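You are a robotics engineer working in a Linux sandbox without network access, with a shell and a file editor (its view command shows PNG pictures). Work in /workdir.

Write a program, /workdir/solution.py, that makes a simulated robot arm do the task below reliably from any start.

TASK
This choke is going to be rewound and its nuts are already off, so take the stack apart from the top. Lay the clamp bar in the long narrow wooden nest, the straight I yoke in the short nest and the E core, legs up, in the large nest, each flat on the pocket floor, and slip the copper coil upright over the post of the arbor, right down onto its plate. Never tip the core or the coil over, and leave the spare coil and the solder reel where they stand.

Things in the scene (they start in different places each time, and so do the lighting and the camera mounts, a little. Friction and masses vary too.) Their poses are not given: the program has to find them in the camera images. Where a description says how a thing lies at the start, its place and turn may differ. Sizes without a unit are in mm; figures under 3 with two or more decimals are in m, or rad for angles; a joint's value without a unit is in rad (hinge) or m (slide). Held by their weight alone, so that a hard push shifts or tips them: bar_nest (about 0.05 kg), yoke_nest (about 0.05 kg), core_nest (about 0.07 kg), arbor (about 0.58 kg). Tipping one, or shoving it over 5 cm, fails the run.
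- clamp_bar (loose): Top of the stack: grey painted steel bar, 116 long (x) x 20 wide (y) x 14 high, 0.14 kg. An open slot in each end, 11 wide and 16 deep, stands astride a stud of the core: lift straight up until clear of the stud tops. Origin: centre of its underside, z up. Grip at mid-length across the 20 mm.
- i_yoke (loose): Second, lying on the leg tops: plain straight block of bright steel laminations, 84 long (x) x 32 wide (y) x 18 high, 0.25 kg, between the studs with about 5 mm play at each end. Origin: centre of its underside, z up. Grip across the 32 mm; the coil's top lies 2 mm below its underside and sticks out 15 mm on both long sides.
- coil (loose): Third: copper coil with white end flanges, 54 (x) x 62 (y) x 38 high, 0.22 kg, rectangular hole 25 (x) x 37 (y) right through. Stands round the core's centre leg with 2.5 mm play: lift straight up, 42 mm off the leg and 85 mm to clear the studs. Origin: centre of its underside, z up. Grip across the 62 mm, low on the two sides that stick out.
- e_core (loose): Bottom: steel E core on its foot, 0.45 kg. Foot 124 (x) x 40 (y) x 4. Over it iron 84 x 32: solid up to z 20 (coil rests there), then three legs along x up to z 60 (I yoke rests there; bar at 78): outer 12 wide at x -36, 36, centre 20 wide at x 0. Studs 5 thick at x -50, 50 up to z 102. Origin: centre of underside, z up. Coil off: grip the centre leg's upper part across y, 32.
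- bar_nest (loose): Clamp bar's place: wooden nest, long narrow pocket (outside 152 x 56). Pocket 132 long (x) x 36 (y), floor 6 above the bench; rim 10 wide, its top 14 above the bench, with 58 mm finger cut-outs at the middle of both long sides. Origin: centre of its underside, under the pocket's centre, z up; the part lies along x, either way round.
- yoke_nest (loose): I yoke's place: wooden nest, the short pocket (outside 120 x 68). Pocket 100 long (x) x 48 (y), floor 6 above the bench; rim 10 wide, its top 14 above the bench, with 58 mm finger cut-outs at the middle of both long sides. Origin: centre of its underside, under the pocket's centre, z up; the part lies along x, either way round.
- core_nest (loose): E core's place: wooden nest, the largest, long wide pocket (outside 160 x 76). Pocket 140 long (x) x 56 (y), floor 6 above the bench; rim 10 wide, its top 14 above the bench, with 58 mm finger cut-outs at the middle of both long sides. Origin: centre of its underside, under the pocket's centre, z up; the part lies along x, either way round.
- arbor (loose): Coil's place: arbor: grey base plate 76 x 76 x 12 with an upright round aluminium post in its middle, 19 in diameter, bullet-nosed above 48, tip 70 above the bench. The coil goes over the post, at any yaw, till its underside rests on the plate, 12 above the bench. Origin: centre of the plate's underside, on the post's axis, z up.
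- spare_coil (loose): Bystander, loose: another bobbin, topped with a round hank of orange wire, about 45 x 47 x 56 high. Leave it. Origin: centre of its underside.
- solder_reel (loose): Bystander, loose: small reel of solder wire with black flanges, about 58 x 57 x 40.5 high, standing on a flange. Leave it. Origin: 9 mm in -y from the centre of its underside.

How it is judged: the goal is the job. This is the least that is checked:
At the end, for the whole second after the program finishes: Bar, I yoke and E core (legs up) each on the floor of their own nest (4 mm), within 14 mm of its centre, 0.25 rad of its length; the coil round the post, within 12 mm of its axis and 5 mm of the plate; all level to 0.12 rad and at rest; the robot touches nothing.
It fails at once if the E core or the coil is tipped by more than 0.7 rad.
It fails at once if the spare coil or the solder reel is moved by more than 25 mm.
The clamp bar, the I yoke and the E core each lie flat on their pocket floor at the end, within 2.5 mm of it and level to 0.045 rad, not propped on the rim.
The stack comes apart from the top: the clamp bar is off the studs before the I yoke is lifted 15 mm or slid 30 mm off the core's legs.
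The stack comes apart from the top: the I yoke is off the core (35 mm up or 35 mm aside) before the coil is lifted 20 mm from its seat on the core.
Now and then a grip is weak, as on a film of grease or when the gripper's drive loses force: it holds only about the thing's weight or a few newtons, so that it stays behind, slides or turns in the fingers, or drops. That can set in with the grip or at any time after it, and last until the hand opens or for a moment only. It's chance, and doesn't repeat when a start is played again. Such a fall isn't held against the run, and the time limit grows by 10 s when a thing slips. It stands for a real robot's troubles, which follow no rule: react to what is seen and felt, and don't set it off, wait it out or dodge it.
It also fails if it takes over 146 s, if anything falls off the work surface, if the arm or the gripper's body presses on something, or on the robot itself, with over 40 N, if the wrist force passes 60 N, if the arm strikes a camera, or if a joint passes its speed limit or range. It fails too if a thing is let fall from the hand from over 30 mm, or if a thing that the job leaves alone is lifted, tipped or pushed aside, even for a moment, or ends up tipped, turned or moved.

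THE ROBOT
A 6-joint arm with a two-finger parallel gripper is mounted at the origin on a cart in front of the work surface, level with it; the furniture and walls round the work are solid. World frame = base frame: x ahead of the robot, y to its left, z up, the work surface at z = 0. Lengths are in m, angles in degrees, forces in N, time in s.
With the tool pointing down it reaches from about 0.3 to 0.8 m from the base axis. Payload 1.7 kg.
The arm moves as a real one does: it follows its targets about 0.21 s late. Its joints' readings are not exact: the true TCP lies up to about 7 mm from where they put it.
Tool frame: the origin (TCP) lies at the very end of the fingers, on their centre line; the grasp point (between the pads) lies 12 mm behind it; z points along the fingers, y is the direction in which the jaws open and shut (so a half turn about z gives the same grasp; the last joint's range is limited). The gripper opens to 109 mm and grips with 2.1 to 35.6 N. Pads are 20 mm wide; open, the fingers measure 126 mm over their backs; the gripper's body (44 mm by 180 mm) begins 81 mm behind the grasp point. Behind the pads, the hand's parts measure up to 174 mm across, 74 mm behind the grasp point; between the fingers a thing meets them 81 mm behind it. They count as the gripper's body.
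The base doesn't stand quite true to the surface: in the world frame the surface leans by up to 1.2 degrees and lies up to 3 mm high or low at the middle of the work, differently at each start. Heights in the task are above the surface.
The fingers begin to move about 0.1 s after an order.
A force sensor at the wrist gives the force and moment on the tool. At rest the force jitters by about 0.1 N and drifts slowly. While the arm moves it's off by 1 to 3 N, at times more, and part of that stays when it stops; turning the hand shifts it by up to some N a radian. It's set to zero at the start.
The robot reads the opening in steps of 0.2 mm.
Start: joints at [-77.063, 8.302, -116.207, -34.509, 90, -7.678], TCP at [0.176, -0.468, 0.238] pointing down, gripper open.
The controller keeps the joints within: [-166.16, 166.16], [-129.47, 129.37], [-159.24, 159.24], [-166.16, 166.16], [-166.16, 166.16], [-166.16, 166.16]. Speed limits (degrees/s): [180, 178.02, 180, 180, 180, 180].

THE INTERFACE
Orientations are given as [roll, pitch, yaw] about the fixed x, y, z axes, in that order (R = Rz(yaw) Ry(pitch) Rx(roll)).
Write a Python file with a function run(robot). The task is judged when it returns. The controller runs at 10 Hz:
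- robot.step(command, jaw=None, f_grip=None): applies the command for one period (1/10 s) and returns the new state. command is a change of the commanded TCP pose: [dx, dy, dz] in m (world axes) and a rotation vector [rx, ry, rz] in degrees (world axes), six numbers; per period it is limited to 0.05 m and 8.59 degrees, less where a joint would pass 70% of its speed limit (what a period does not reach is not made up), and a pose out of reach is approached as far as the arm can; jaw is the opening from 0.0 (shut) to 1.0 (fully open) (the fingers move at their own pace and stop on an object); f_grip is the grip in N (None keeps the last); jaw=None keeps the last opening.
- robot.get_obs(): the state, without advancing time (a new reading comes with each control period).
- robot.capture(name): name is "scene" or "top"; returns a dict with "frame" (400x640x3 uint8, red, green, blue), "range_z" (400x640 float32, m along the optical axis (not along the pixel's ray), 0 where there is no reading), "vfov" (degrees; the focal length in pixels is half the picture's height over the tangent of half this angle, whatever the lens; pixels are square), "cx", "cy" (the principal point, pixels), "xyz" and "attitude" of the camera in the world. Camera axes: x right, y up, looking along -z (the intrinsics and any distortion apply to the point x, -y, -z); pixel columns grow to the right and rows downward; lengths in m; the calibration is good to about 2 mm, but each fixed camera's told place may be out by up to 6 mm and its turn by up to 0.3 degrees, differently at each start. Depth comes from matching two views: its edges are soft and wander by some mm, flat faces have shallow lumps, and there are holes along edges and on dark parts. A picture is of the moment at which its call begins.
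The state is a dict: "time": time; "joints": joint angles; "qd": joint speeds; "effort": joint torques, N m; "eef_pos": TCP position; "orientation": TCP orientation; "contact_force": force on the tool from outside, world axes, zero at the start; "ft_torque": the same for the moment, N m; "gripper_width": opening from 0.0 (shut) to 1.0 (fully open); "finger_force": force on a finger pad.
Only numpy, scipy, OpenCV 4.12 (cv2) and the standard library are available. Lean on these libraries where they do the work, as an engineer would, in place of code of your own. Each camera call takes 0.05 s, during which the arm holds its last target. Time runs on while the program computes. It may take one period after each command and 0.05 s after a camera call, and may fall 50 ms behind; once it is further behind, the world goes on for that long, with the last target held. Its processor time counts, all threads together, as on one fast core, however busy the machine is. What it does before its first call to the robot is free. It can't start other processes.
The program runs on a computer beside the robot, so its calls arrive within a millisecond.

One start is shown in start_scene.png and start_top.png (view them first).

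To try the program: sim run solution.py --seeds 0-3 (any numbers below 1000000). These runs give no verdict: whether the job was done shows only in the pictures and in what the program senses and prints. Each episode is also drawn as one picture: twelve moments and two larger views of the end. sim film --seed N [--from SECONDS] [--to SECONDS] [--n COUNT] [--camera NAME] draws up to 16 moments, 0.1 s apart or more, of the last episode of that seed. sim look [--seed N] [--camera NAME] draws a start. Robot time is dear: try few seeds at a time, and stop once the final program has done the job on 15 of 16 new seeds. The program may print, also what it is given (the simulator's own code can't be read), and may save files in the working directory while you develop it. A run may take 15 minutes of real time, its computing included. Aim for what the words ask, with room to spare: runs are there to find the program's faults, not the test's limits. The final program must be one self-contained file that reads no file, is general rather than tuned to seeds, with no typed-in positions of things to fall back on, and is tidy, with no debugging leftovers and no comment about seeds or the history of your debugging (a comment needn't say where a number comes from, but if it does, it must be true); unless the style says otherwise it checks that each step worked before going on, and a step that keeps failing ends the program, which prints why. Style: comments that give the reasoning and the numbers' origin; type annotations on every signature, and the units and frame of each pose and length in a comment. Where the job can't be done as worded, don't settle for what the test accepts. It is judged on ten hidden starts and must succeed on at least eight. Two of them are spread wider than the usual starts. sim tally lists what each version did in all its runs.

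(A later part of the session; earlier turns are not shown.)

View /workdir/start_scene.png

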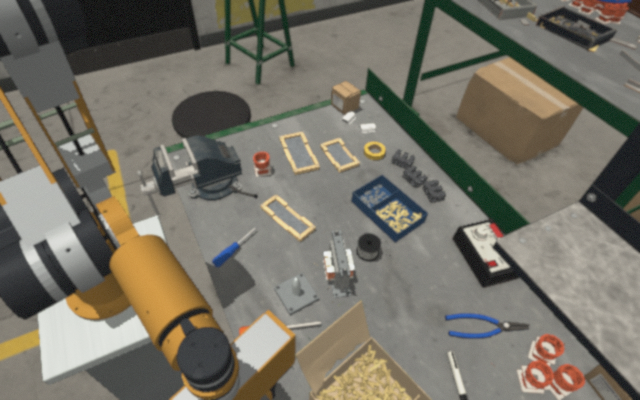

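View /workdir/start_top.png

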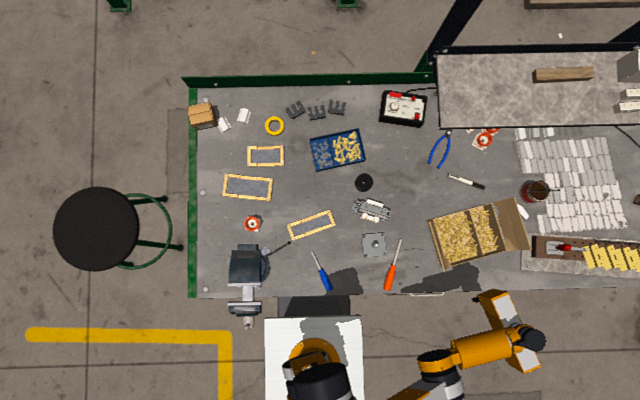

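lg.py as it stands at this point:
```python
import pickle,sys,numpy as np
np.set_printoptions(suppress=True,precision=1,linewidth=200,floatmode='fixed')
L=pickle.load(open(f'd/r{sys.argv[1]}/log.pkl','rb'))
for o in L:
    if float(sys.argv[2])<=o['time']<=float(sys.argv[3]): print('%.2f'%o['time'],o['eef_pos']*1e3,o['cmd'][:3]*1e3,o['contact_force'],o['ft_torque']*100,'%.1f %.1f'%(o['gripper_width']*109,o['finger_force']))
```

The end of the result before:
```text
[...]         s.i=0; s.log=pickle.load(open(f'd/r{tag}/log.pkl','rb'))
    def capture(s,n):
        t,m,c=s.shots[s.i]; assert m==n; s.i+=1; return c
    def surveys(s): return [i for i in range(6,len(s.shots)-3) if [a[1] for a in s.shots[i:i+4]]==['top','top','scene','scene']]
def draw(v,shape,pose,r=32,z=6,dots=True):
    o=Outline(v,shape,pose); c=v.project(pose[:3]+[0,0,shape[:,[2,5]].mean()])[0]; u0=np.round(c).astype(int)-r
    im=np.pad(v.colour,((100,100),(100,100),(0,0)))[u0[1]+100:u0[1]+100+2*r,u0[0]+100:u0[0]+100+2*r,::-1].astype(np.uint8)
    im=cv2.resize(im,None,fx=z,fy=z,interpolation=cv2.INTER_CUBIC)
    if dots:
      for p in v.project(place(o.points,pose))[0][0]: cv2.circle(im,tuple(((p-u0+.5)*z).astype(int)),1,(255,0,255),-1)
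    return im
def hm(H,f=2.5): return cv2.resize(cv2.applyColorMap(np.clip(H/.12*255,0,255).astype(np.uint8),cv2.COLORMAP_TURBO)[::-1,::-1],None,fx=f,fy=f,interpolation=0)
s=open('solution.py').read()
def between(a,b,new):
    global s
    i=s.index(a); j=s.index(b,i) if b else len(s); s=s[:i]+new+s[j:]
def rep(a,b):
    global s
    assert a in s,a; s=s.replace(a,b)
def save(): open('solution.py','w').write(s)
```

```bash
cd /workdir && sed -n 750,770p solution.py; cat solution.py wrap.txt > dev.py && sim run dev.py --seeds 1001 2>&1 | tail -30
```

```text
        for _ in range(int((self.target[2] - lowest) / (speed * PERIOD)) + 4):  # 4 periods more for the lag
            push = self.force - free
            if push[2] > limit:
                self.step(at_height(self.target, self.pose[2]))
                return True
            target = at_height(self.target, max(self.target[2] - speed * PERIOD, lowest))
            side = np.linalg.norm(push[:2])
            if give and side > 1.0:  # less is the sensor's own error
                target[:2] += push[:2] / side * min(0.3 * MM * side, 0.8 * MM)
            self.step(target)
        return False

    def park(self) -> None:
        """Go back to the start, out of the cameras' way."""
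        self.travel(self.parking + self.offset)
        self.rest(3)


# --------------------------------------------------------------------------------------------------- job
SEATED = 0.0045  # m: a part that bears higher than due by less than this is on the floor; the rim is 8 mm high

seed 1001: ran (76.23 s, 2.23 s of it while the program computed)
  peaks (forces smoothed over 0.04 s; joint_speed as a share of its limit): {'wrist_N': 20.82, 'joint_speed': 0.52}
  printed:
    20.3 s: the clamp bar is in its place
    41.5 s: the I yoke is in its place
    66.2 s: the coil is in its place
    73.8 s: the fingers stopped at 0 mm, which is not the E core
    Stopped: the hand ran into something
    tag 29651
seed 1001 drawn, picture: /workdir/pics/film_56_1001.png
1 run
```

```bash
cd /workdir && python3 lg.py 29651 66 77; python3 lg.py 29651 44 53
```

```bash
cd /workdir && sim film --seed 1001 --from 70 --to 75 --n 6 --camera scene; sim look --seed 1001 --camera top; sim look --seed 1001 --camera scene
```

```text
66.05 [ 179.1 -460.7  237.6] [0.0 0.0 0.0] [ 0.3 -0.5 -0.2] [-3.1  0.9 -0.3] 77.9 0.0
66.15 [ 177.3 -464.6  238.1] [0.0 0.0 0.0] [ 0.1  0.1 -0.3] [-1.8  0.7  0.4] 77.9 0.0
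66.25 [ 176.7 -466.2  238.1] [0.0 0.0 0.0] [ 0.4 -0.0  0.3] [-0.4 -0.8  0.2] 77.9 0.0
66.73 [ 176.1 -467.9  238.5] [0.0 0.0 0.0] [ 0.2  0.2 -0.3] [ 0.2 -0.4  0.9] 77.9 0.0
66.83 [ 176.1 -467.9  238.5] [ 1.4  4.1 -0.7] [ 0.3  0.2 -0.3] [-0.2 -1.9  0.6] 68.3 0.0
66.93 [ 176.1 -467.7  238.3] [ 3.8 11.4 -3.0] [ 0.3 -0.5  0.5] [-5.2 -1.8  0.3] 57.8 0.0
67.03 [ 176.8 -461.3  234.5] [ 5.7 16.2 -9.2] [ 0.5 -1.0  0.2] [-3.8  1.5  0.9] 56.1 0.0
67.13 [ 180.9 -450.1  230.0] [  7.7  19.7 -14.7] [-0.6 -0.7 -0.0] [-3.0  0.4  0.0] 55.9 0.0
67.23 [ 187.1 -435.2  221.5] [ 10.3  23.3 -17.7] [0.5 0.8 1.3] [-2.9  0.3 -0.5] 55.9 0.0
67.33 [ 195.2 -415.9  207.9] [15.1 28.4 -3.5] [-0.2 -0.0 -1.1] [-4.3  1.3  0.1] 55.9 0.0
67.43 [ 206.2 -391.3  195.7] [20.8 30.3  7.3] [ 1.2 -0.6 -1.5] [-3.1  1.4  0.0] 55.9 0.0
67.53 [ 222.1 -364.6  192.4] [ 23.6  25.7 -20.3] [-0.5  0.7 -1.5] [ 0.3  2.3 -0.3] 55.9 0.0
67.63 [ 243.2 -340.2  189.3] [ 28.2  19.9 -24.1] [-0.1 -0.2  0.7] [0.4 0.2 0.3] 55.9 0.0
67.73 [ 267.4 -317.2  176.7] [35.4 11.8  5.3] [-0.6  0.4  0.2] [ 3.2  2.3 -1.4] 55.9 0.0
67.83 [ 293.5 -295.9  162.8] [34.8  0.5 23.5] [-1.8 -0.0 -1.7] [5.1 1.9 0.1] 55.9 0.0
67.93 [ 325.0 -285.6  165.9] [35.3 -8.3 16.7] [-0.5  1.1 -1.3] [ 5.8  0.6 -1.3] 55.9 0.0
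68.03 [ 360.1 -285.9  181.3] [ 35.0 -15.6  -0.3] [0.4 0.4 0.2] [ 5.7 -1.3  0.2] 55.9 0.0
68.13 [ 395.6 -293.7  194.2] [ 29.9 -18.3  -1.0] [1.0 1.2 1.7] [ 4.6 -3.2  0.0] 55.9 0.0
68.23 [ 428.4 -306.1  198.1] [ 24.8 -18.3  -1.3] [1.0 1.7 0.6] [ 2.6 -2.9  0.4] 55.9 0.0
68.33 [ 457.3 -321.5  197.7] [ 19.8 -16.4  -1.6] [0.3 0.2 0.5] [-0.1 -5.0 -0.2] 55.9 0.0
68.43 [ 481.9 -337.9  196.1] [ 14.5 -13.0  -1.4] [ 1.6 -0.6  0.1] [-1.8 -3.8  1.3] 55.9 0.0
68.53 [ 501.6 -352.9  194.3] [ 8.9 -8.4 -2.2] [ 1.7 -0.3  0.6] [-2.0 -4.6  0.9] 55.9 0.0
68.63 [ 516.0 -364.9  192.3] [ 3.1 -3.0 -0.8] [ 1.4 -0.8  0.5] [-3.1 -4.8 -0.2] 55.9 0.0
68.73 [ 524.8 -372.6  190.2] [0.0 0.0 0.0] [ 1.4 -0.6 -0.6] [-2.0 -4.1  0.5] 55.9 0.0
68.83 [ 529.2 -376.3  189.3] [0.0 0.0 0.0] [ 0.4 -0.4 -0.4] [-1.2 -2.6 -0.5] 55.9 0.0
68.93 [ 531.6 -377.6  189.9] [0.0 0.0 0.0] [ 0.7 -0.3 -0.2] [-1.1 -1.7  0.6] 55.9 0.0
69.03 [ 533.0 -378.0  190.4] [0.0 0.0 0.0] [ 0.3 -0.5 -0.2] [-0.5 -1.8  0.2] 55.9 0.0
69.13 [ 533.6 -378.0  190.3] [0.0 0.0 0.0] [ 0.3 -0.5 -0.2] [ 0.3 -1.1 -0.8] 55.9 0.0
69.33 [ 534.1 -378.0  189.7] [ 2.5  1.4 -0.0] [ 0.3 -0.3  0.2] [-1.2 -0.8  0.5] 55.9 0.0
69.43 [ 535.1 -377.6  189.6] [ 2.5  1.4 -0.0] [ 0.5  0.1 -0.2] [-0.4 -1.4  0.6] 55.9 0.0
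69.53 [ 537.0 -376.5  189.6] [-0.0  0.0 -1.5] [ 0.3 -0.1  0.1] [ 0.3 -1.7  0.3] 55.9 0.0
69.63 [ 538.3 -375.6  188.7] [-0.1  0.0 -4.3] [ 0.7 -0.2  0.2] [ 0.8 -2.5 -0.9] 55.9 0.0
69.73 [ 538.4 -374.9  186.3] [-0.1  0.0 -6.5] [ 0.0  0.2 -0.3] [ 1.2 -0.3 -0.5] 55.9 0.0
69.83 [ 539.9 -376.0  184.0] [-0.1  0.1 -8.4] [ 0.2 -0.6  0.2] [-0.6 -2.4 -0.6] 55.9 0.0
69.93 [ 539.8 -375.9  177.3] [-0.1  0.1 -9.7] [ 0.8 -0.6  0.3] [ 1.3 -0.6 -0.0] 55.9 0.0
70.03 [ 539.3 -375.4  168.2] [ -0.1   0.1 -10.6] [ 1.0  0.1 -0.1] [ 1.1 -0.3  0.4] 55.9 0.0
70.13 [ 539.0 -375.2  158.3] [ -0.1   0.1 -11.1] [ 0.0 -0.1 -0.4] [-0.9 -1.5 -0.3] 55.9 0.0
70.23 [ 538.9 -375.1  147.8] [ -0.1   0.1 -11.1] [0.2 0.4 0.1] [ 0.1 -1.0  0.4] 55.9 0.0
70.33 [ 538.7 -374.9  136.9] [ -0.1   0.1 -10.6] [ 0.4 -0.3  0.1] [ 0.7 -1.3  1.1] 55.9 0.0
70.43 [ 538.6 -374.8  126.1] [-0.1  0.1 -9.7] [ 1.0 -0.2  0.5] [-0.5 -1.9  0.7] 55.9 0.0
70.53 [ 538.4 -374.7  115.7] [-0.1  0.1 -8.4] [ 0.8 -1.0  0.3] [-0.8 -1.8  1.1] 55.9 0.0
70.63 [ 538.3 -374.6  106.3] [-0.1  0.0 -6.5] [ 0.8 -0.9  0.4] [-0.9 -0.9 -0.3] 55.9 0.0
70.73 [ 538.1 -374.4   98.2] [-0.1  0.0 -4.3] [ 0.8 -0.2 -0.5] [ 0.4 -1.8  1.0] 55.9 0.0
70.83 [ 538.0 -374.4   92.0] [-0.0  0.0 -1.5] [ 0.7 -0.0 -0.4] [ 0.1 -0.9  1.0] 55.9 0.0
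70.93 [ 538.0 -374.3   88.1] [0.0 0.0 0.0] [ 0.7 -0.2  0.1] [-1.2 -0.9  1.1] 55.9 0.0
71.03 [ 538.0 -374.4   86.4] [0.0 0.0 0.0] [ 1.1 -0.1  0.2] [ 0.6 -2.1 -0.7] 55.9 0.0
71.13 [ 538.2 -374.5   86.0] [0.0 0.0 0.0] [ 0.6 -0.2  0.2] [-1.3 -2.0  1.0] 55.9 0.0
71.23 [ 538.2 -374.5   85.9] [0.0 0.0 0.0] [ 0.5 -0.3  0.0] [ 0.1 -2.4  1.4] 55.9 0.0
71.33 [ 538.2 -374.5   85.6] [-0.0  0.0 -2.5] [ 0.7 -0.1  0.2] [ 0.1  0.2 -0.8] 55.9 0.0
71.43 [ 538.3 -374.5   84.8] [-0.0  0.0 -2.5] [ 0.2 -0.4  0.3] [-0.6 -1.1 -0.5] 55.9 0.0
71.53 [ 538.2 -374.4   82.6] [-0.0  0.0 -2.5] [ 0.9 -0.2  0.1] [ 0.2 -1.3 -0.4] 55.9 0.0
71.63 [ 538.0 -374.3   80.0] [-0.0  0.0 -2.5] [ 0.8  0.1 -0.2] [ 0.6 -1.8 -0.0] 55.9 0.0
71.73 [ 538.0 -374.2   77.5] [-0.0  0.0 -2.5] [ 0.7 -0.5  0.1] [ 0.2 -1.6 -0.4] 55.9 0.0
71.83 [ 538.0 -374.2   75.0] [-0.0  0.0 -2.5] [ 0.6  0.1 -0.2] [ 0.1 -0.9 -0.4] 55.9 0.0
71.93 [ 538.0 -374.2   72.6] [-0.0  0.0 -2.5] [ 0.3 -0.4 -0.5] [ 0.0 -0.9 -0.1] 55.9 0.0
72.03 [ 537.9 -374.2   70.2] [-0.0  0.0 -0.3] [ 0.4 -0.5  0.1] [-1.0 -1.3 -0.0] 55.9 0.0
72.13 [ 537.8 -374.1   68.3] [0.0 0.0 0.0] [ 0.0 -0.2  0.1] [ 0.2 -1.4 -0.5] 55.9 0.0
72.23 [ 537.9 -374.2   67.7] [0.0 0.0 0.0] [ 0.5 -0.5  0.0] [-2.6  0.2  2.8] 55.9 0.0
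72.33 [ 538.0 -374.2   67.7] [0.0 0.0 0.0] [ 0.3 -0.5  0.2] [-3.1 -1.3  2.8] 55.9 0.0
72.43 [ 538.0 -374.3   67.7] [0.0 0.0 0.0] [ 0.5 -0.5  0.1] [-2.7 -1.3  2.7] 55.9 0.0
72.53 [ 538.0 -374.3   67.6] [0.0 0.0 0.0] [ 0.4 -0.4  0.3] [-2.0 -0.7  2.3] 55.9 0.0
72.63 [ 538.0 -374.3   67.6] [-0.0  0.0 -2.5] [ 0.6 -0.5  0.4] [-2.2 -1.2  2.4] 55.9 0.0
72.73 [ 538.2 -374.4   66.9] [-0.0  0.0 -2.5] [ 1.0 -1.0  0.9] [-6.7 -0.6  6.0] 55.9 0.0
72.83 [ 538.5 -374.7   65.5] [-0.0  0.0 -2.5] [ 2.6 -3.1  2.7] [-22.5   0.0  20.5] 55.9 0.0
72.93 [ 538.9 -375.0   63.8] [-0.0  0.0 -2.5] [ 6.6 -4.5  4.4] [-30.9 -21.9  23.6] 55.9 0.0
73.03 [ 539.3 -375.2   62.0] [ 0.1 -0.0  6.8] [13.8 -3.6  3.6] [-22.8 -98.0  -1.2] 55.9 0.0
73.13 [ 539.5 -374.5   61.4] [0.0 0.0 0.0] [15.1  2.8  0.4] [  32.2 -143.2  -60.0] 55.9 0.0
73.23 [ 539.6 -374.3   61.4] [0.0 0.0 0.0] [15.6  1.6 -1.2] [  16.3 -165.6  -49.4] 55.9 0.0
73.33 [ 539.6 -374.3   61.4] [0.0 0.0 0.0] [16.1  1.6 -1.2] [  17.1 -165.4  -52.0] 46.2 0.0
73.43 [ 539.6 -374.2   61.4] [0.0 0.0 0.0] [18.7 -0.9 -3.1] [  -8.5 -209.9  -37.0] 31.3 0.0
73.53 [ 539.5 -374.2   61.4] [0.0 0.0 0.0] [18.2  0.0 -2.6] [  -0.4 -201.5  -42.7] 15.7 0.0
73.63 [ 539.5 -374.2   61.5] [0.0 0.0 0.0] [18.0  0.2 -2.5] [   0.3 -196.3  -43.7] 2.6 0.0
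73.73 [ 539.5 -374.1   61.5] [0.0 0.0 0.0] [18.0  0.4 -2.5] [   2.5 -195.0  -44.8] 0.4 0.0
73.83 [ 539.5 -374.1   61.5] [0.0 0.0 0.0] [18.0  0.3 -2.3] [   1.2 -196.5  -43.9] 0.4 0.0
73.93 [ 539.5 -374.2   61.5] [0.0 0.0 0.0] [17.8  0.3 -2.5] [   2.1 -195.1  -44.2] 0.4 0.0
74.03 [ 539.5 -374.2   61.5] [0.0 0.0 0.0] [17.9  0.2 -2.5] [   1.2 -194.9  -43.6] 10.2 0.0
74.13 [ 539.5 -374.1   61.5] [0.0 0.0 0.0] [18.0  0.5 -2.5] [   1.9 -195.5  -43.4] 25.2 0.0
74.23 [ 539.5 -374.1   61.5] [0.0 0.0 0.0] [17.8  0.2 -2.4] [   1.5 -193.2  -43.7] 40.9 0.0
74.33 [ 539.5 -374.2   61.5] [0.0 0.0 0.0] [17.9  0.3 -2.5] [   1.1 -194.9  -44.4] 47.2 0.0
74.43 [ 539.5 -374.1   61.5] [0.0 0.0 0.0] [17.9  0.4 -2.3] [   1.8 -195.0  -43.7] 47.8 0.0
74.53 [ 539.5 -374.1   61.5] [0.0 0.0 0.0] [18.1  0.2 -2.5] [   1.5 -194.8  -43.4] 48.0 0.0
74.63 [ 539.5 -374.1   61.5] [ 0.1 -0.0  5.4] [19.6 -1.1 -3.7] [ -13.7 -219.5  -35.9] 48.0 0.0
74.73 [ 539.2 -373.7   62.8] [ 0.2 -0.1 14.2] [21.1 -1.2 -4.2] [ -16.5 -241.7  -37.7] 48.0 0.0
74.83 [ 537.2 -373.1   67.8] [ 0.2 -0.1 20.0] [ 0.4  0.0 -1.2] [ 1.4 -3.4  0.9] 48.0 0.0
74.93 [ 535.9 -372.1   78.5] [ -1.0   1.4 -33.5] [-0.3  0.5  0.1] [ 3.7  1.8 -0.0] 48.0 0.0
44.15 [ 536.0 -377.5  186.9] [ 2.3  0.8 -0.0] [ 0.5 -0.5 -0.2] [-0.6 -1.2 -0.6] 86.0 0.0
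44.25 [ 536.9 -377.2  187.0] [ 2.3  0.8 -0.0] [ 0.3 -0.5  0.2] [ 0.2 -0.4 -0.2] 86.0 0.0
44.35 [ 538.7 -376.6  186.9] [-0.0  0.0 -1.7] [ 0.3 -0.3  0.2] [ 0.8 -1.2 -0.9] 86.0 0.0
44.45 [ 539.9 -376.0  185.9] [-0.1  0.0 -4.9] [ 0.7 -0.7 -0.5] [-1.3 -2.5  0.5] 86.0 0.0
44.55 [ 540.0 -375.4  183.1] [-0.1  0.1 -7.4] [-0.0 -0.3 -0.5] [1.2 0.4 0.5] 86.0 0.0
44.65 [ 541.6 -376.7  180.5] [-0.1  0.1 -9.4] [ 0.4 -1.0  0.3] [-1.2 -1.6 -0.8] 86.0 0.0
44.75 [ 541.3 -376.4  172.8] [ -0.1   0.1 -10.8] [ 1.0 -0.3  1.1] [-0.3 -0.4 -0.8] 86.0 0.0
44.85 [ 540.8 -376.0  162.7] [ -0.1   0.1 -11.7] [ 1.1 -0.8 -0.5] [ 0.6 -1.6  0.1] 86.0 0.0
44.95 [ 540.5 -375.8  151.8] [ -0.1   0.1 -11.9] [ 1.1 -0.6 -0.4] [ 0.4 -0.1 -0.1] 86.0 0.0
45.05 [ 540.3 -375.6  140.3] [ -0.1   0.1 -11.7] [0.5 0.4 1.0] [ 0.1 -1.1 -0.7] 86.0 0.0
45.15 [ 540.2 -375.4  128.6] [ -0.1   0.1 -10.8] [ 0.1 -0.4 -0.5] [-0.6 -1.2  0.5] 86.0 0.0
45.25 [ 540.0 -375.3  117.3] [-0.1  0.1 -9.4] [ 0.8  0.8 -0.3] [ 0.3 -1.4  0.7] 86.0 0.0
45.35 [ 539.8 -375.2  106.8] [-0.1  0.1 -7.4] [ 0.6  0.3 -0.0] [-0.1 -1.8 -0.0] 86.0 0.0
45.45 [ 539.7 -375.1   97.8] [-0.1  0.0 -4.9] [ 0.5 -0.5  0.3] [-0.0 -1.6  1.0] 86.0 0.0
45.55 [ 539.6 -374.9   90.8] [-0.0  0.0 -1.7] [ 1.0 -0.5 -0.0] [ 0.2 -1.2 -0.4] 86.0 0.0
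45.65 [ 539.5 -374.9   86.3] [0.0 0.0 0.0] [ 0.5  0.1 -0.6] [-0.5 -1.3 -0.4] 86.0 0.0
45.75 [ 539.6 -374.9   84.4] [0.0 0.0 0.0] [ 0.7 -0.0  0.1] [ 0.5 -1.9 -1.2] 86.0 0.0
45.85 [ 539.7 -375.1   84.0] [0.0 0.0 0.0] [ 0.6  0.0 -0.1] [ 0.0 -3.2  0.4] 86.0 0.0
45.95 [ 539.8 -375.1   83.9] [0.0 0.0 0.0] [ 0.4 -0.3  0.1] [-0.3 -1.5  0.3] 86.0 0.0
46.05 [ 539.8 -375.1   83.6] [-0.0  0.0 -2.5] [ 0.5 -0.3  0.1] [ 0.8 -1.2  0.4] 86.0 0.0
46.15 [ 539.8 -375.1   82.7] [-0.0  0.0 -2.5] [ 0.5 -0.5  0.3] [ 0.3 -1.2 -0.5] 86.0 0.0
46.25 [ 539.7 -375.0   80.6] [-0.0  0.0 -2.5] [ 0.3 -0.2  0.3] [-0.5 -0.6  0.8] 86.0 0.0
46.35 [ 539.5 -374.9   78.0] [-0.0  0.0 -2.5] [ 0.3 -0.2 -0.3] [ 0.5 -1.2 -0.4] 86.0 0.0
46.45 [ 539.5 -374.9   75.4] [-0.0  0.0 -2.5] [ 0.4 -0.2 -0.3] [-0.3 -0.9 -0.7] 86.0 0.0
46.55 [ 539.5 -374.9   73.0] [-0.0  0.0 -2.5] [ 0.6 -0.1  0.1] [ 0.4 -1.7 -0.2] 86.0 0.0
46.65 [ 539.5 -374.8   70.6] [-0.0  0.0 -2.5] [ 0.6 -0.2 -0.0] [-0.4 -1.9 -0.4] 86.0 0.0
46.75 [ 539.4 -374.8   68.1] [-0.0  0.0 -0.1] [ 0.6 -0.1 -0.0] [-0.0 -1.6  0.2] 86.0 0.0
46.85 [ 539.3 -374.7   66.3] [0.0 0.0 0.0] [ 0.3 -0.0 -0.0] [-0.9 -1.2  0.1] 86.0 0.0
46.95 [ 539.3 -374.7   65.8] [0.0 0.0 0.0] [ 0.6 -0.1 -0.1] [-0.1 -1.7 -0.2] 86.0 0.0
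47.05 [ 539.4 -374.8   65.8] [0.0 0.0 0.0] [ 0.6 -0.1  0.1] [-0.2 -1.8  0.5] 86.0 0.0
47.15 [ 539.5 -374.9   65.8] [0.0 0.0 0.0] [ 0.5 -0.2  0.1] [ 0.4 -0.7  0.4] 86.0 0.0
47.25 [ 539.5 -374.9   65.7] [0.0 0.0 0.0] [0.6 0.0 0.0] [ 0.1 -2.2  0.0] 86.0 0.0
47.35 [ 539.5 -374.8   65.6] [-0.0  0.0 -2.5] [ 0.6 -0.2  0.0] [-0.9 -0.0 -0.6] 86.0 0.0
47.45 [ 539.7 -375.0   65.0] [-0.0  0.0 -2.5] [ 0.5 -0.2  0.1] [-0.2 -1.3 -0.2] 86.0 0.0
47.55 [ 539.5 -374.8   62.8] [-0.0  0.0 -2.5] [ 0.6 -0.4 -0.3] [-1.0 -3.1  0.7] 86.0 0.0
47.65 [ 539.7 -374.9   60.7] [-0.0  0.0 -2.5] [ 3.0 -1.1  1.1] [ -5.6 -14.1   2.0] 86.0 0.0
47.75 [ 539.9 -375.0   58.6] [-0.0  0.0 -2.5] [ 5.1 -0.7  1.6] [  5.0 -31.0  -9.9] 86.0 0.0
47.85 [ 540.2 -375.2   56.5] [-0.0  0.0 -2.5] [ 6.8 -0.5  2.1] [  4.5 -42.2 -13.6] 86.0 0.0
47.95 [ 540.5 -375.3   54.4] [-0.0  0.0 -2.5] [ 8.0 -0.4  2.9] [  5.2 -52.0 -15.0] 86.0 0.0
48.05 [ 540.8 -375.4   52.3] [-0.0  0.0 -2.5] [10.0 -0.2  3.1] [  5.5 -62.8 -17.2] 86.0 0.0
48.15 [ 541.0 -375.5   50.3] [ 0.1 -0.1  7.1] [13.0 -0.8  4.0] [ -0.8 -87.8 -14.8] 86.0 0.0
48.25 [ 541.0 -375.2   49.8] [0.0 0.0 0.0] [12.8 -0.4 -1.6] [  -6.4 -136.4  -18.8] 86.0 0.0
48.35 [ 541.0 -375.2   49.8] [0.0 0.0 0.0] [12.7  0.0 -1.7] [  -3.2 -138.0  -22.6] 86.0 0.0
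48.45 [ 541.0 -375.2   49.9] [0.0 0.0 0.0] [11.6  0.8 -1.5] [   4.1 -126.2  -25.4] 76.3 0.0
48.55 [ 541.0 -375.2   50.2] [0.0 0.0 0.0] [11.5 -0.5 -0.4] [  -2.1 -134.0    9.2] 61.8 25.8
48.65 [ 540.9 -375.1   50.3] [0.0 0.0 0.0] [13.0 -0.3 -1.2] [  -1.1 -119.0  -21.9] 61.8 25.0
48.75 [ 540.9 -375.1   50.3] [ 0.0 -0.0  1.6] [13.8 -1.0 -2.1] [  -8.9 -134.9  -16.0] 61.8 25.0
48.85 [ 540.8 -374.9   50.5] [ 0.0 -0.0  2.9] [15.5 -1.7 -4.6] [ -20.0 -175.0  -14.3] 61.8 25.0
48.95 [ 540.6 -374.6   51.5] [ 0.0 -0.0  1.6] [14.5  0.2 -4.8] [  -2.7 -164.9  -28.6] 61.8 25.0
49.05 [ 540.5 -374.6   53.3] [0.0 0.0 0.0] [10.8 -0.2 -4.0] [  -2.5 -118.3  -19.3] 61.8 25.0
49.15 [ 540.4 -374.6   54.6] [0.0 0.0 0.0] [ 8.8 -0.5 -3.6] [ -5.5 -96.7 -15.2] 61.8 25.0
49.25 [ 540.4 -374.6   55.0] [0.0 0.0 0.0] [ 8.5 -0.7 -3.6] [ -5.1 -95.3 -14.3] 61.8 25.0
49.35 [ 540.4 -374.5   55.1] [0.0 0.0 0.0] [ 8.9 -0.7 -3.6] [ -7.0 -96.9 -12.9] 61.8 25.0
49.45 [ 540.3 -374.5   55.2] [ 0.0 -0.0  1.8] [ 9.4 -1.1 -3.8] [ -10.0 -104.9  -10.8] 61.8 25.0
49.55 [ 540.2 -374.4   55.6] [ 0.1 -0.0  4.9] [10.2 -0.4 -4.4] [  -6.2 -117.0  -16.3] 61.8 25.0
49.65 [ 539.9 -374.1   57.5] [ 0.1 -0.1  7.5] [ 9.7 -0.4 -4.6] [  -5.8 -107.7  -17.4] 61.8 25.0
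49.75 [ 539.3 -373.7   61.7] [ 0.1 -0.1  9.4] [ 5.5 -0.6 -3.1] [ -4.0 -71.1  -8.8] 61.8 25.0
49.85 [ 538.1 -373.1   67.8] [ 0.1 -0.1 10.6] [ 1.1 -0.6 -3.4] [ -0.3 -19.6   0.7] 61.8 25.0
49.95 [ 537.4 -372.7   77.3] [ 0.1 -0.1 11.3] [ 0.5 -0.3 -3.0] [ 2.7 -7.0  1.1] 61.8 25.0
50.05 [ 538.5 -373.9   90.3] [ 0.1 -0.1 11.3] [ 0.1 -0.3 -3.3] [-1.2 -1.5  0.2] 61.8 25.0
50.15 [ 539.5 -374.8  103.3] [ 0.1 -0.1 10.6] [-0.3 -0.2 -2.5] [ 0.8 -3.3 -0.5] 61.8 25.0
50.25 [ 539.9 -375.2  114.9] [ 0.1 -0.1  9.4] [ 0.2 -0.4 -2.6] [-0.1 -2.7 -0.2] 61.8 25.0
50.35 [ 540.1 -375.4  125.3] [ 0.1 -0.1  7.5] [-0.1  0.1 -2.0] [-1.3 -1.7  0.2] 61.8 25.0
50.45 [ 540.3 -375.5  134.4] [ 0.1 -0.0  4.9] [ 0.7 -0.2 -2.0] [-0.3 -0.9  0.7] 61.8 25.0
50.55 [ 540.4 -375.6  141.6] [ 0.0 -0.0  1.8] [ 0.2 -0.4 -2.2] [ 0.2 -1.6 -0.8] 61.8 25.0
50.65 [ 540.5 -375.7  146.2] [0.0 0.0 0.0] [ 0.1 -0.2 -2.1] [-0.0 -1.9 -0.7] 61.8 25.0
50.75 [ 540.3 -375.6  148.2] [ 0.0 -0.0  3.0] [ 0.7  0.1 -2.2] [ 0.6 -1.7  0.5] 61.8 25.0
50.85 [ 540.0 -375.3  149.5] [ 0.1 -0.0  6.5] [ 0.4 -0.4 -2.6] [ 0.2 -1.8 -0.3] 61.8 25.0
50.95 [ 540.0 -375.3  153.0] [ 0.1 -0.0  6.5] [ 0.8 -0.5 -3.0] [ 1.0 -2.1  0.2] 61.8 25.0
51.05 [ 540.3 -375.6  159.2] [ 0.0 -0.0  3.0] [ 0.5 -0.6 -2.9] [-0.5 -2.1  0.0] 61.8 25.0
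51.15 [ 540.7 -376.0  165.0] [0.0 0.0 0.0] [ 0.8  0.0 -2.6] [-1.0 -1.7 -0.0] 61.8 25.0
51.25 [ 540.8 -376.0  167.9] [ 0.7  1.0 -0.0] [ 0.7 -0.3 -2.1] [ 0.3 -1.1 -0.6] 61.8 25.0
51.35 [ 540.5 -375.8  168.2] [ 2.1  2.9 -0.0] [ 0.6 -0.3 -2.2] [ 0.1 -2.4  0.8] 61.8 25.0
51.45 [ 540.9 -375.2  168.2] [ 3.5  4.7 -0.0] [ 0.2 -0.6 -2.5] [-3.3  1.4  0.1] 61.8 25.0
51.55 [ 543.2 -372.1  168.4] [ 4.6  6.4 -0.0] [ 0.5 -0.5 -2.7] [-2.8 -0.8  0.2] 61.8 25.0
51.65 [ 547.1 -367.0  168.8] [ 5.7  8.1 -0.0] [ 0.7 -0.7 -2.6] [-2.1 -0.4 -0.6] 61.8 25.0
51.75 [ 552.0 -360.3  169.4] [ 6.7  9.7 -0.0] [ 1.0 -0.4 -2.3] [-1.6 -0.9  0.5] 61.8 25.0
51.85 [ 557.9 -352.1  170.0] [ 7.5 11.3 -0.0] [ 0.3 -0.9 -2.3] [-2.0 -0.2 -1.1] 61.8 25.0
51.95 [ 564.7 -342.4  170.9] [ 8.1 12.9 -0.0] [ 0.3 -1.2 -2.5] [-0.8 -0.8 -0.1] 61.8 25.0
52.05 [ 572.4 -331.2  171.5] [ 8.5 14.3 -1.3] [ 0.3 -0.9 -2.2] [-0.8 -0.8  1.0] 61.8 25.0
52.15 [ 580.3 -318.3  170.1] [ 8.3 14.9 -5.9] [ 0.2 -0.2 -1.8] [-1.9 -1.4 -0.3] 61.8 25.0
52.25 [ 587.5 -303.6  165.5] [  7.4  14.4 -10.6] [ 0.1  0.6 -2.0] [ 1.2  2.6 -0.4] 61.8 25.0
52.35 [ 597.0 -290.1  160.4] [  7.3  15.2 -11.8] [ 1.0  0.2 -1.9] [-2.0 -3.6 -0.5] 61.8 25.0
52.45 [ 605.4 -275.9  151.5] [  7.2  16.3 -12.4] [ 0.3  0.1 -2.2] [-1.3 -2.7  0.3] 61.8 25.0
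52.55 [ 611.8 -260.1  138.8] [  6.9  17.2 -12.9] [ 1.0 -0.2 -2.4] [-0.6 -0.5 -0.2] 61.8 25.0
52.65 [ 618.7 -243.6  125.9] [  6.7  18.6 -12.5] [ 0.8  0.1 -1.4] [-0.8 -1.9  1.1] 61.8 25.0
52.75 [ 625.4 -226.1  113.4] [ 6.9 22.0 -5.9] [ 0.3 -0.2 -2.0] [-2.7 -2.4  0.7] 61.8 25.0
52.85 [ 631.8 -206.6  102.8] [ 6.3 23.9  0.3] [ 1.5 -0.6 -2.7] [-2.4 -2.1 -0.2] 61.8 25.0
52.95 [ 638.2 -184.9   96.8] [ 5.0 24.7  1.0] [ 0.6 -0.8 -2.4] [-2.4 -3.2 -0.7] 61.8 25.0
```

```text
picture: /workdir/pics/part_8_1001.png
picture: /workdir/pics/look_58.png
picture: /workdir/pics/look_59.png
```

View /workdir/pics/part_8_1001.png

View /workdir/pics/look_58.png

View /workdir/pics/look_59.png

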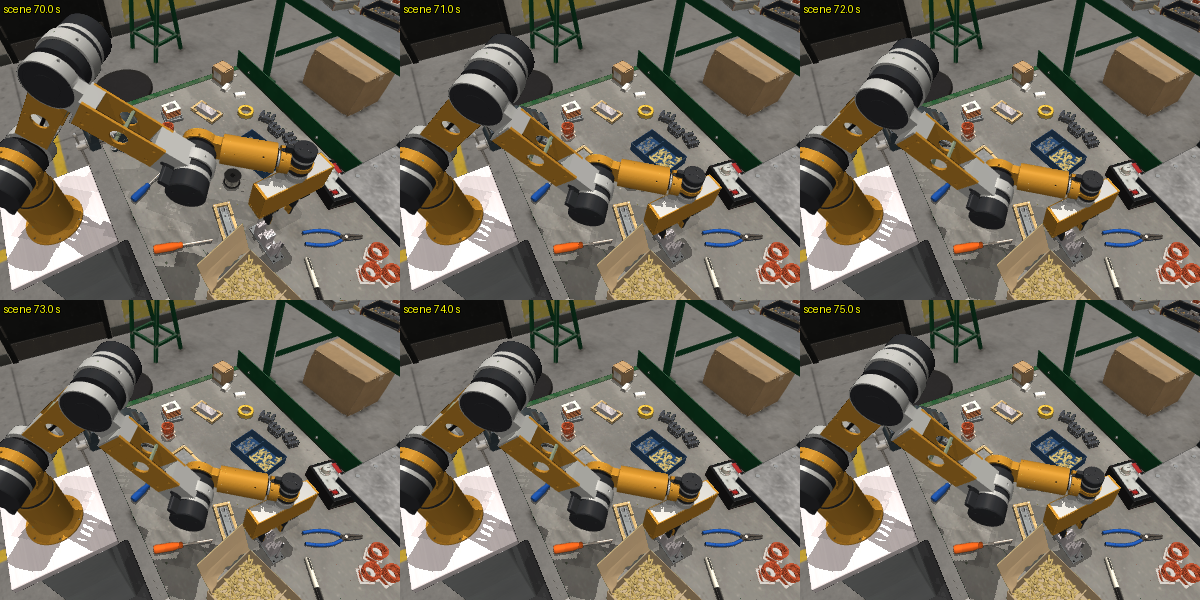

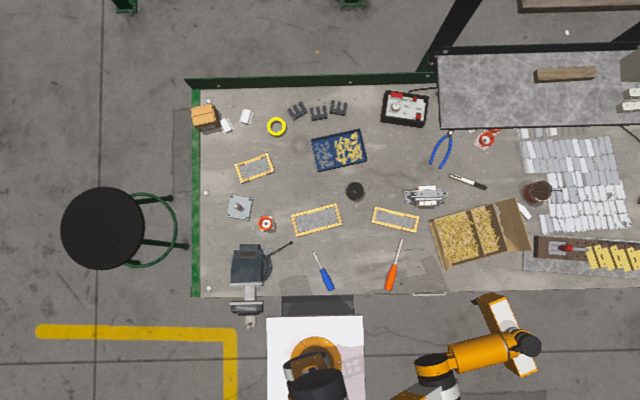

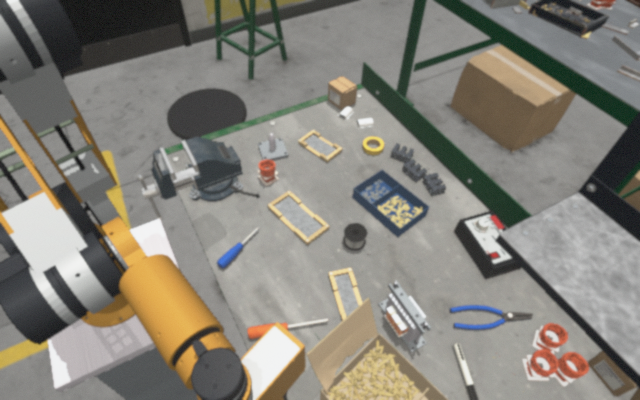

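```bash
cd /workdir && ls d | head -100 | tr '\n' ' '; cat cap3.py; sim tally | tail -30
```

```text
H.png c0.pkl c1.pkl c2.pkl c3.pkl g_scene.png g_top.png h8.pkl looks.png looks0.png looks1.png o.png pl.png r21086 r2965 r29651 r33258 r34517 r42588 r50357 r55877 r57724 r58600 r61948 r62464 r73576 r7685 r86229 r92083 r98114 v0.png v1.png v2.png v3.png import numpy as np
def run(robot):
    for n in ('top','scene'):
        for i in range(3): robot.capture(n)


_run = run
def run(robot):
    import pickle, os, traceback
    class W:
        def __init__(s): s.log=[]; s.shots=[]; s.t=0
        def step(s,c,jaw=None,f_grip=None):
            o=robot.step(c,jaw=jaw,f_grip=f_grip); s.log.append(dict(o,cmd=np.array(c),jaw=jaw)); s.t=o['time']; return o
        def get_obs(s): return robot.get_obs()
        def capture(s,n):
            c=robot.capture(n); s.shots.append((s.t,n,c)); return c
    w=W()
    try: _run(w)
    except Exception: traceback.print_exc(file=__import__('sys').stdout)
    tag='%04d'%(int(abs(w.shots[0][2]['xyz'][0])*1e6)%10000); print('tag',tag)
    os.makedirs(f'd/r{tag}',exist_ok=True)
    for f in os.listdir(f'd/r{tag}'): os.remove(f'd/r{tag}/'+f)
    pickle.dump(w.log,open(f'd/r{tag}/log.pkl','wb'))
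    for i,(t,n,c) in enumerate(w.shots): pickle.dump((t,n,dict(c,range_z=(c['range_z']*1e4).clip(0,65000).astype(np.uint16))),open(f'd/r{tag}/s{i:03d}.pkl','wb'))
versions 1-5: 11 runs
version 6, dev.py: 4 runs, on seeds 3,8,20,41; peak wrist force 26 N, highest fall 0 mm, largest shift of a thing to be left alone 0 mm
version 7, cap3.py: 14 runs, on seeds 13,17,22-23,25-26,29,32,34,44,49,52,1001,1003; peak wrist force 0 N, highest fall 0 mm, largest shift of a thing to be left alone 0 mm
version 8, dev.py: 4 runs, on seeds 3,8,20,41; peak wrist force 63 N, highest fall 0 mm, largest shift of a thing to be left alone 0 mm
version 9, dev.py: 4 runs, on seeds 3,8,22,34; peak wrist force 14 N, highest fall 1 mm, largest shift of a thing to be left alone 0 mm
version 10, dev.py: 4 runs, on seeds 13,17,23,25; peak wrist force 0 N, highest fall 0 mm, largest shift of a thing to be left alone 0 mm
version 11, dev.py: 4 runs, on seeds 13,17,23,25; peak wrist force 26 N, highest fall 114 mm, largest shift of a thing to be left alone 0 mm
version 12, dev2.py: 1 runs, on seeds 49; peak wrist force 2 N, highest fall 0 mm, largest shift of a thing to be left alone 0 mm
version 13, dev.py: 1 runs, on seeds 44; peak wrist force 15 N, highest fall 0 mm, largest shift of a thing to be left alone 0 mm
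version 14, dev.py: 3 runs, on seeds 25,32,57; peak wrist force 28 N, highest fall 82 mm, largest shift of a thing to be left alone 0 mm
version 15, dev2.py: 1 runs, on seeds 49; peak wrist force 8 N, highest fall 0 mm, largest shift of a thing to be left alone 0 mm
version 16, solution.py as it stands: 4 runs, on seeds 1001-1004; peak wrist force 23 N, highest fall 0 mm, largest shift of a thing to be left alone 0 mm
version 17, dev.py: 1 runs, on seeds 1001; peak wrist force 21 N, highest fall 0 mm, largest shift of a thing to be left alone 0 mm
```

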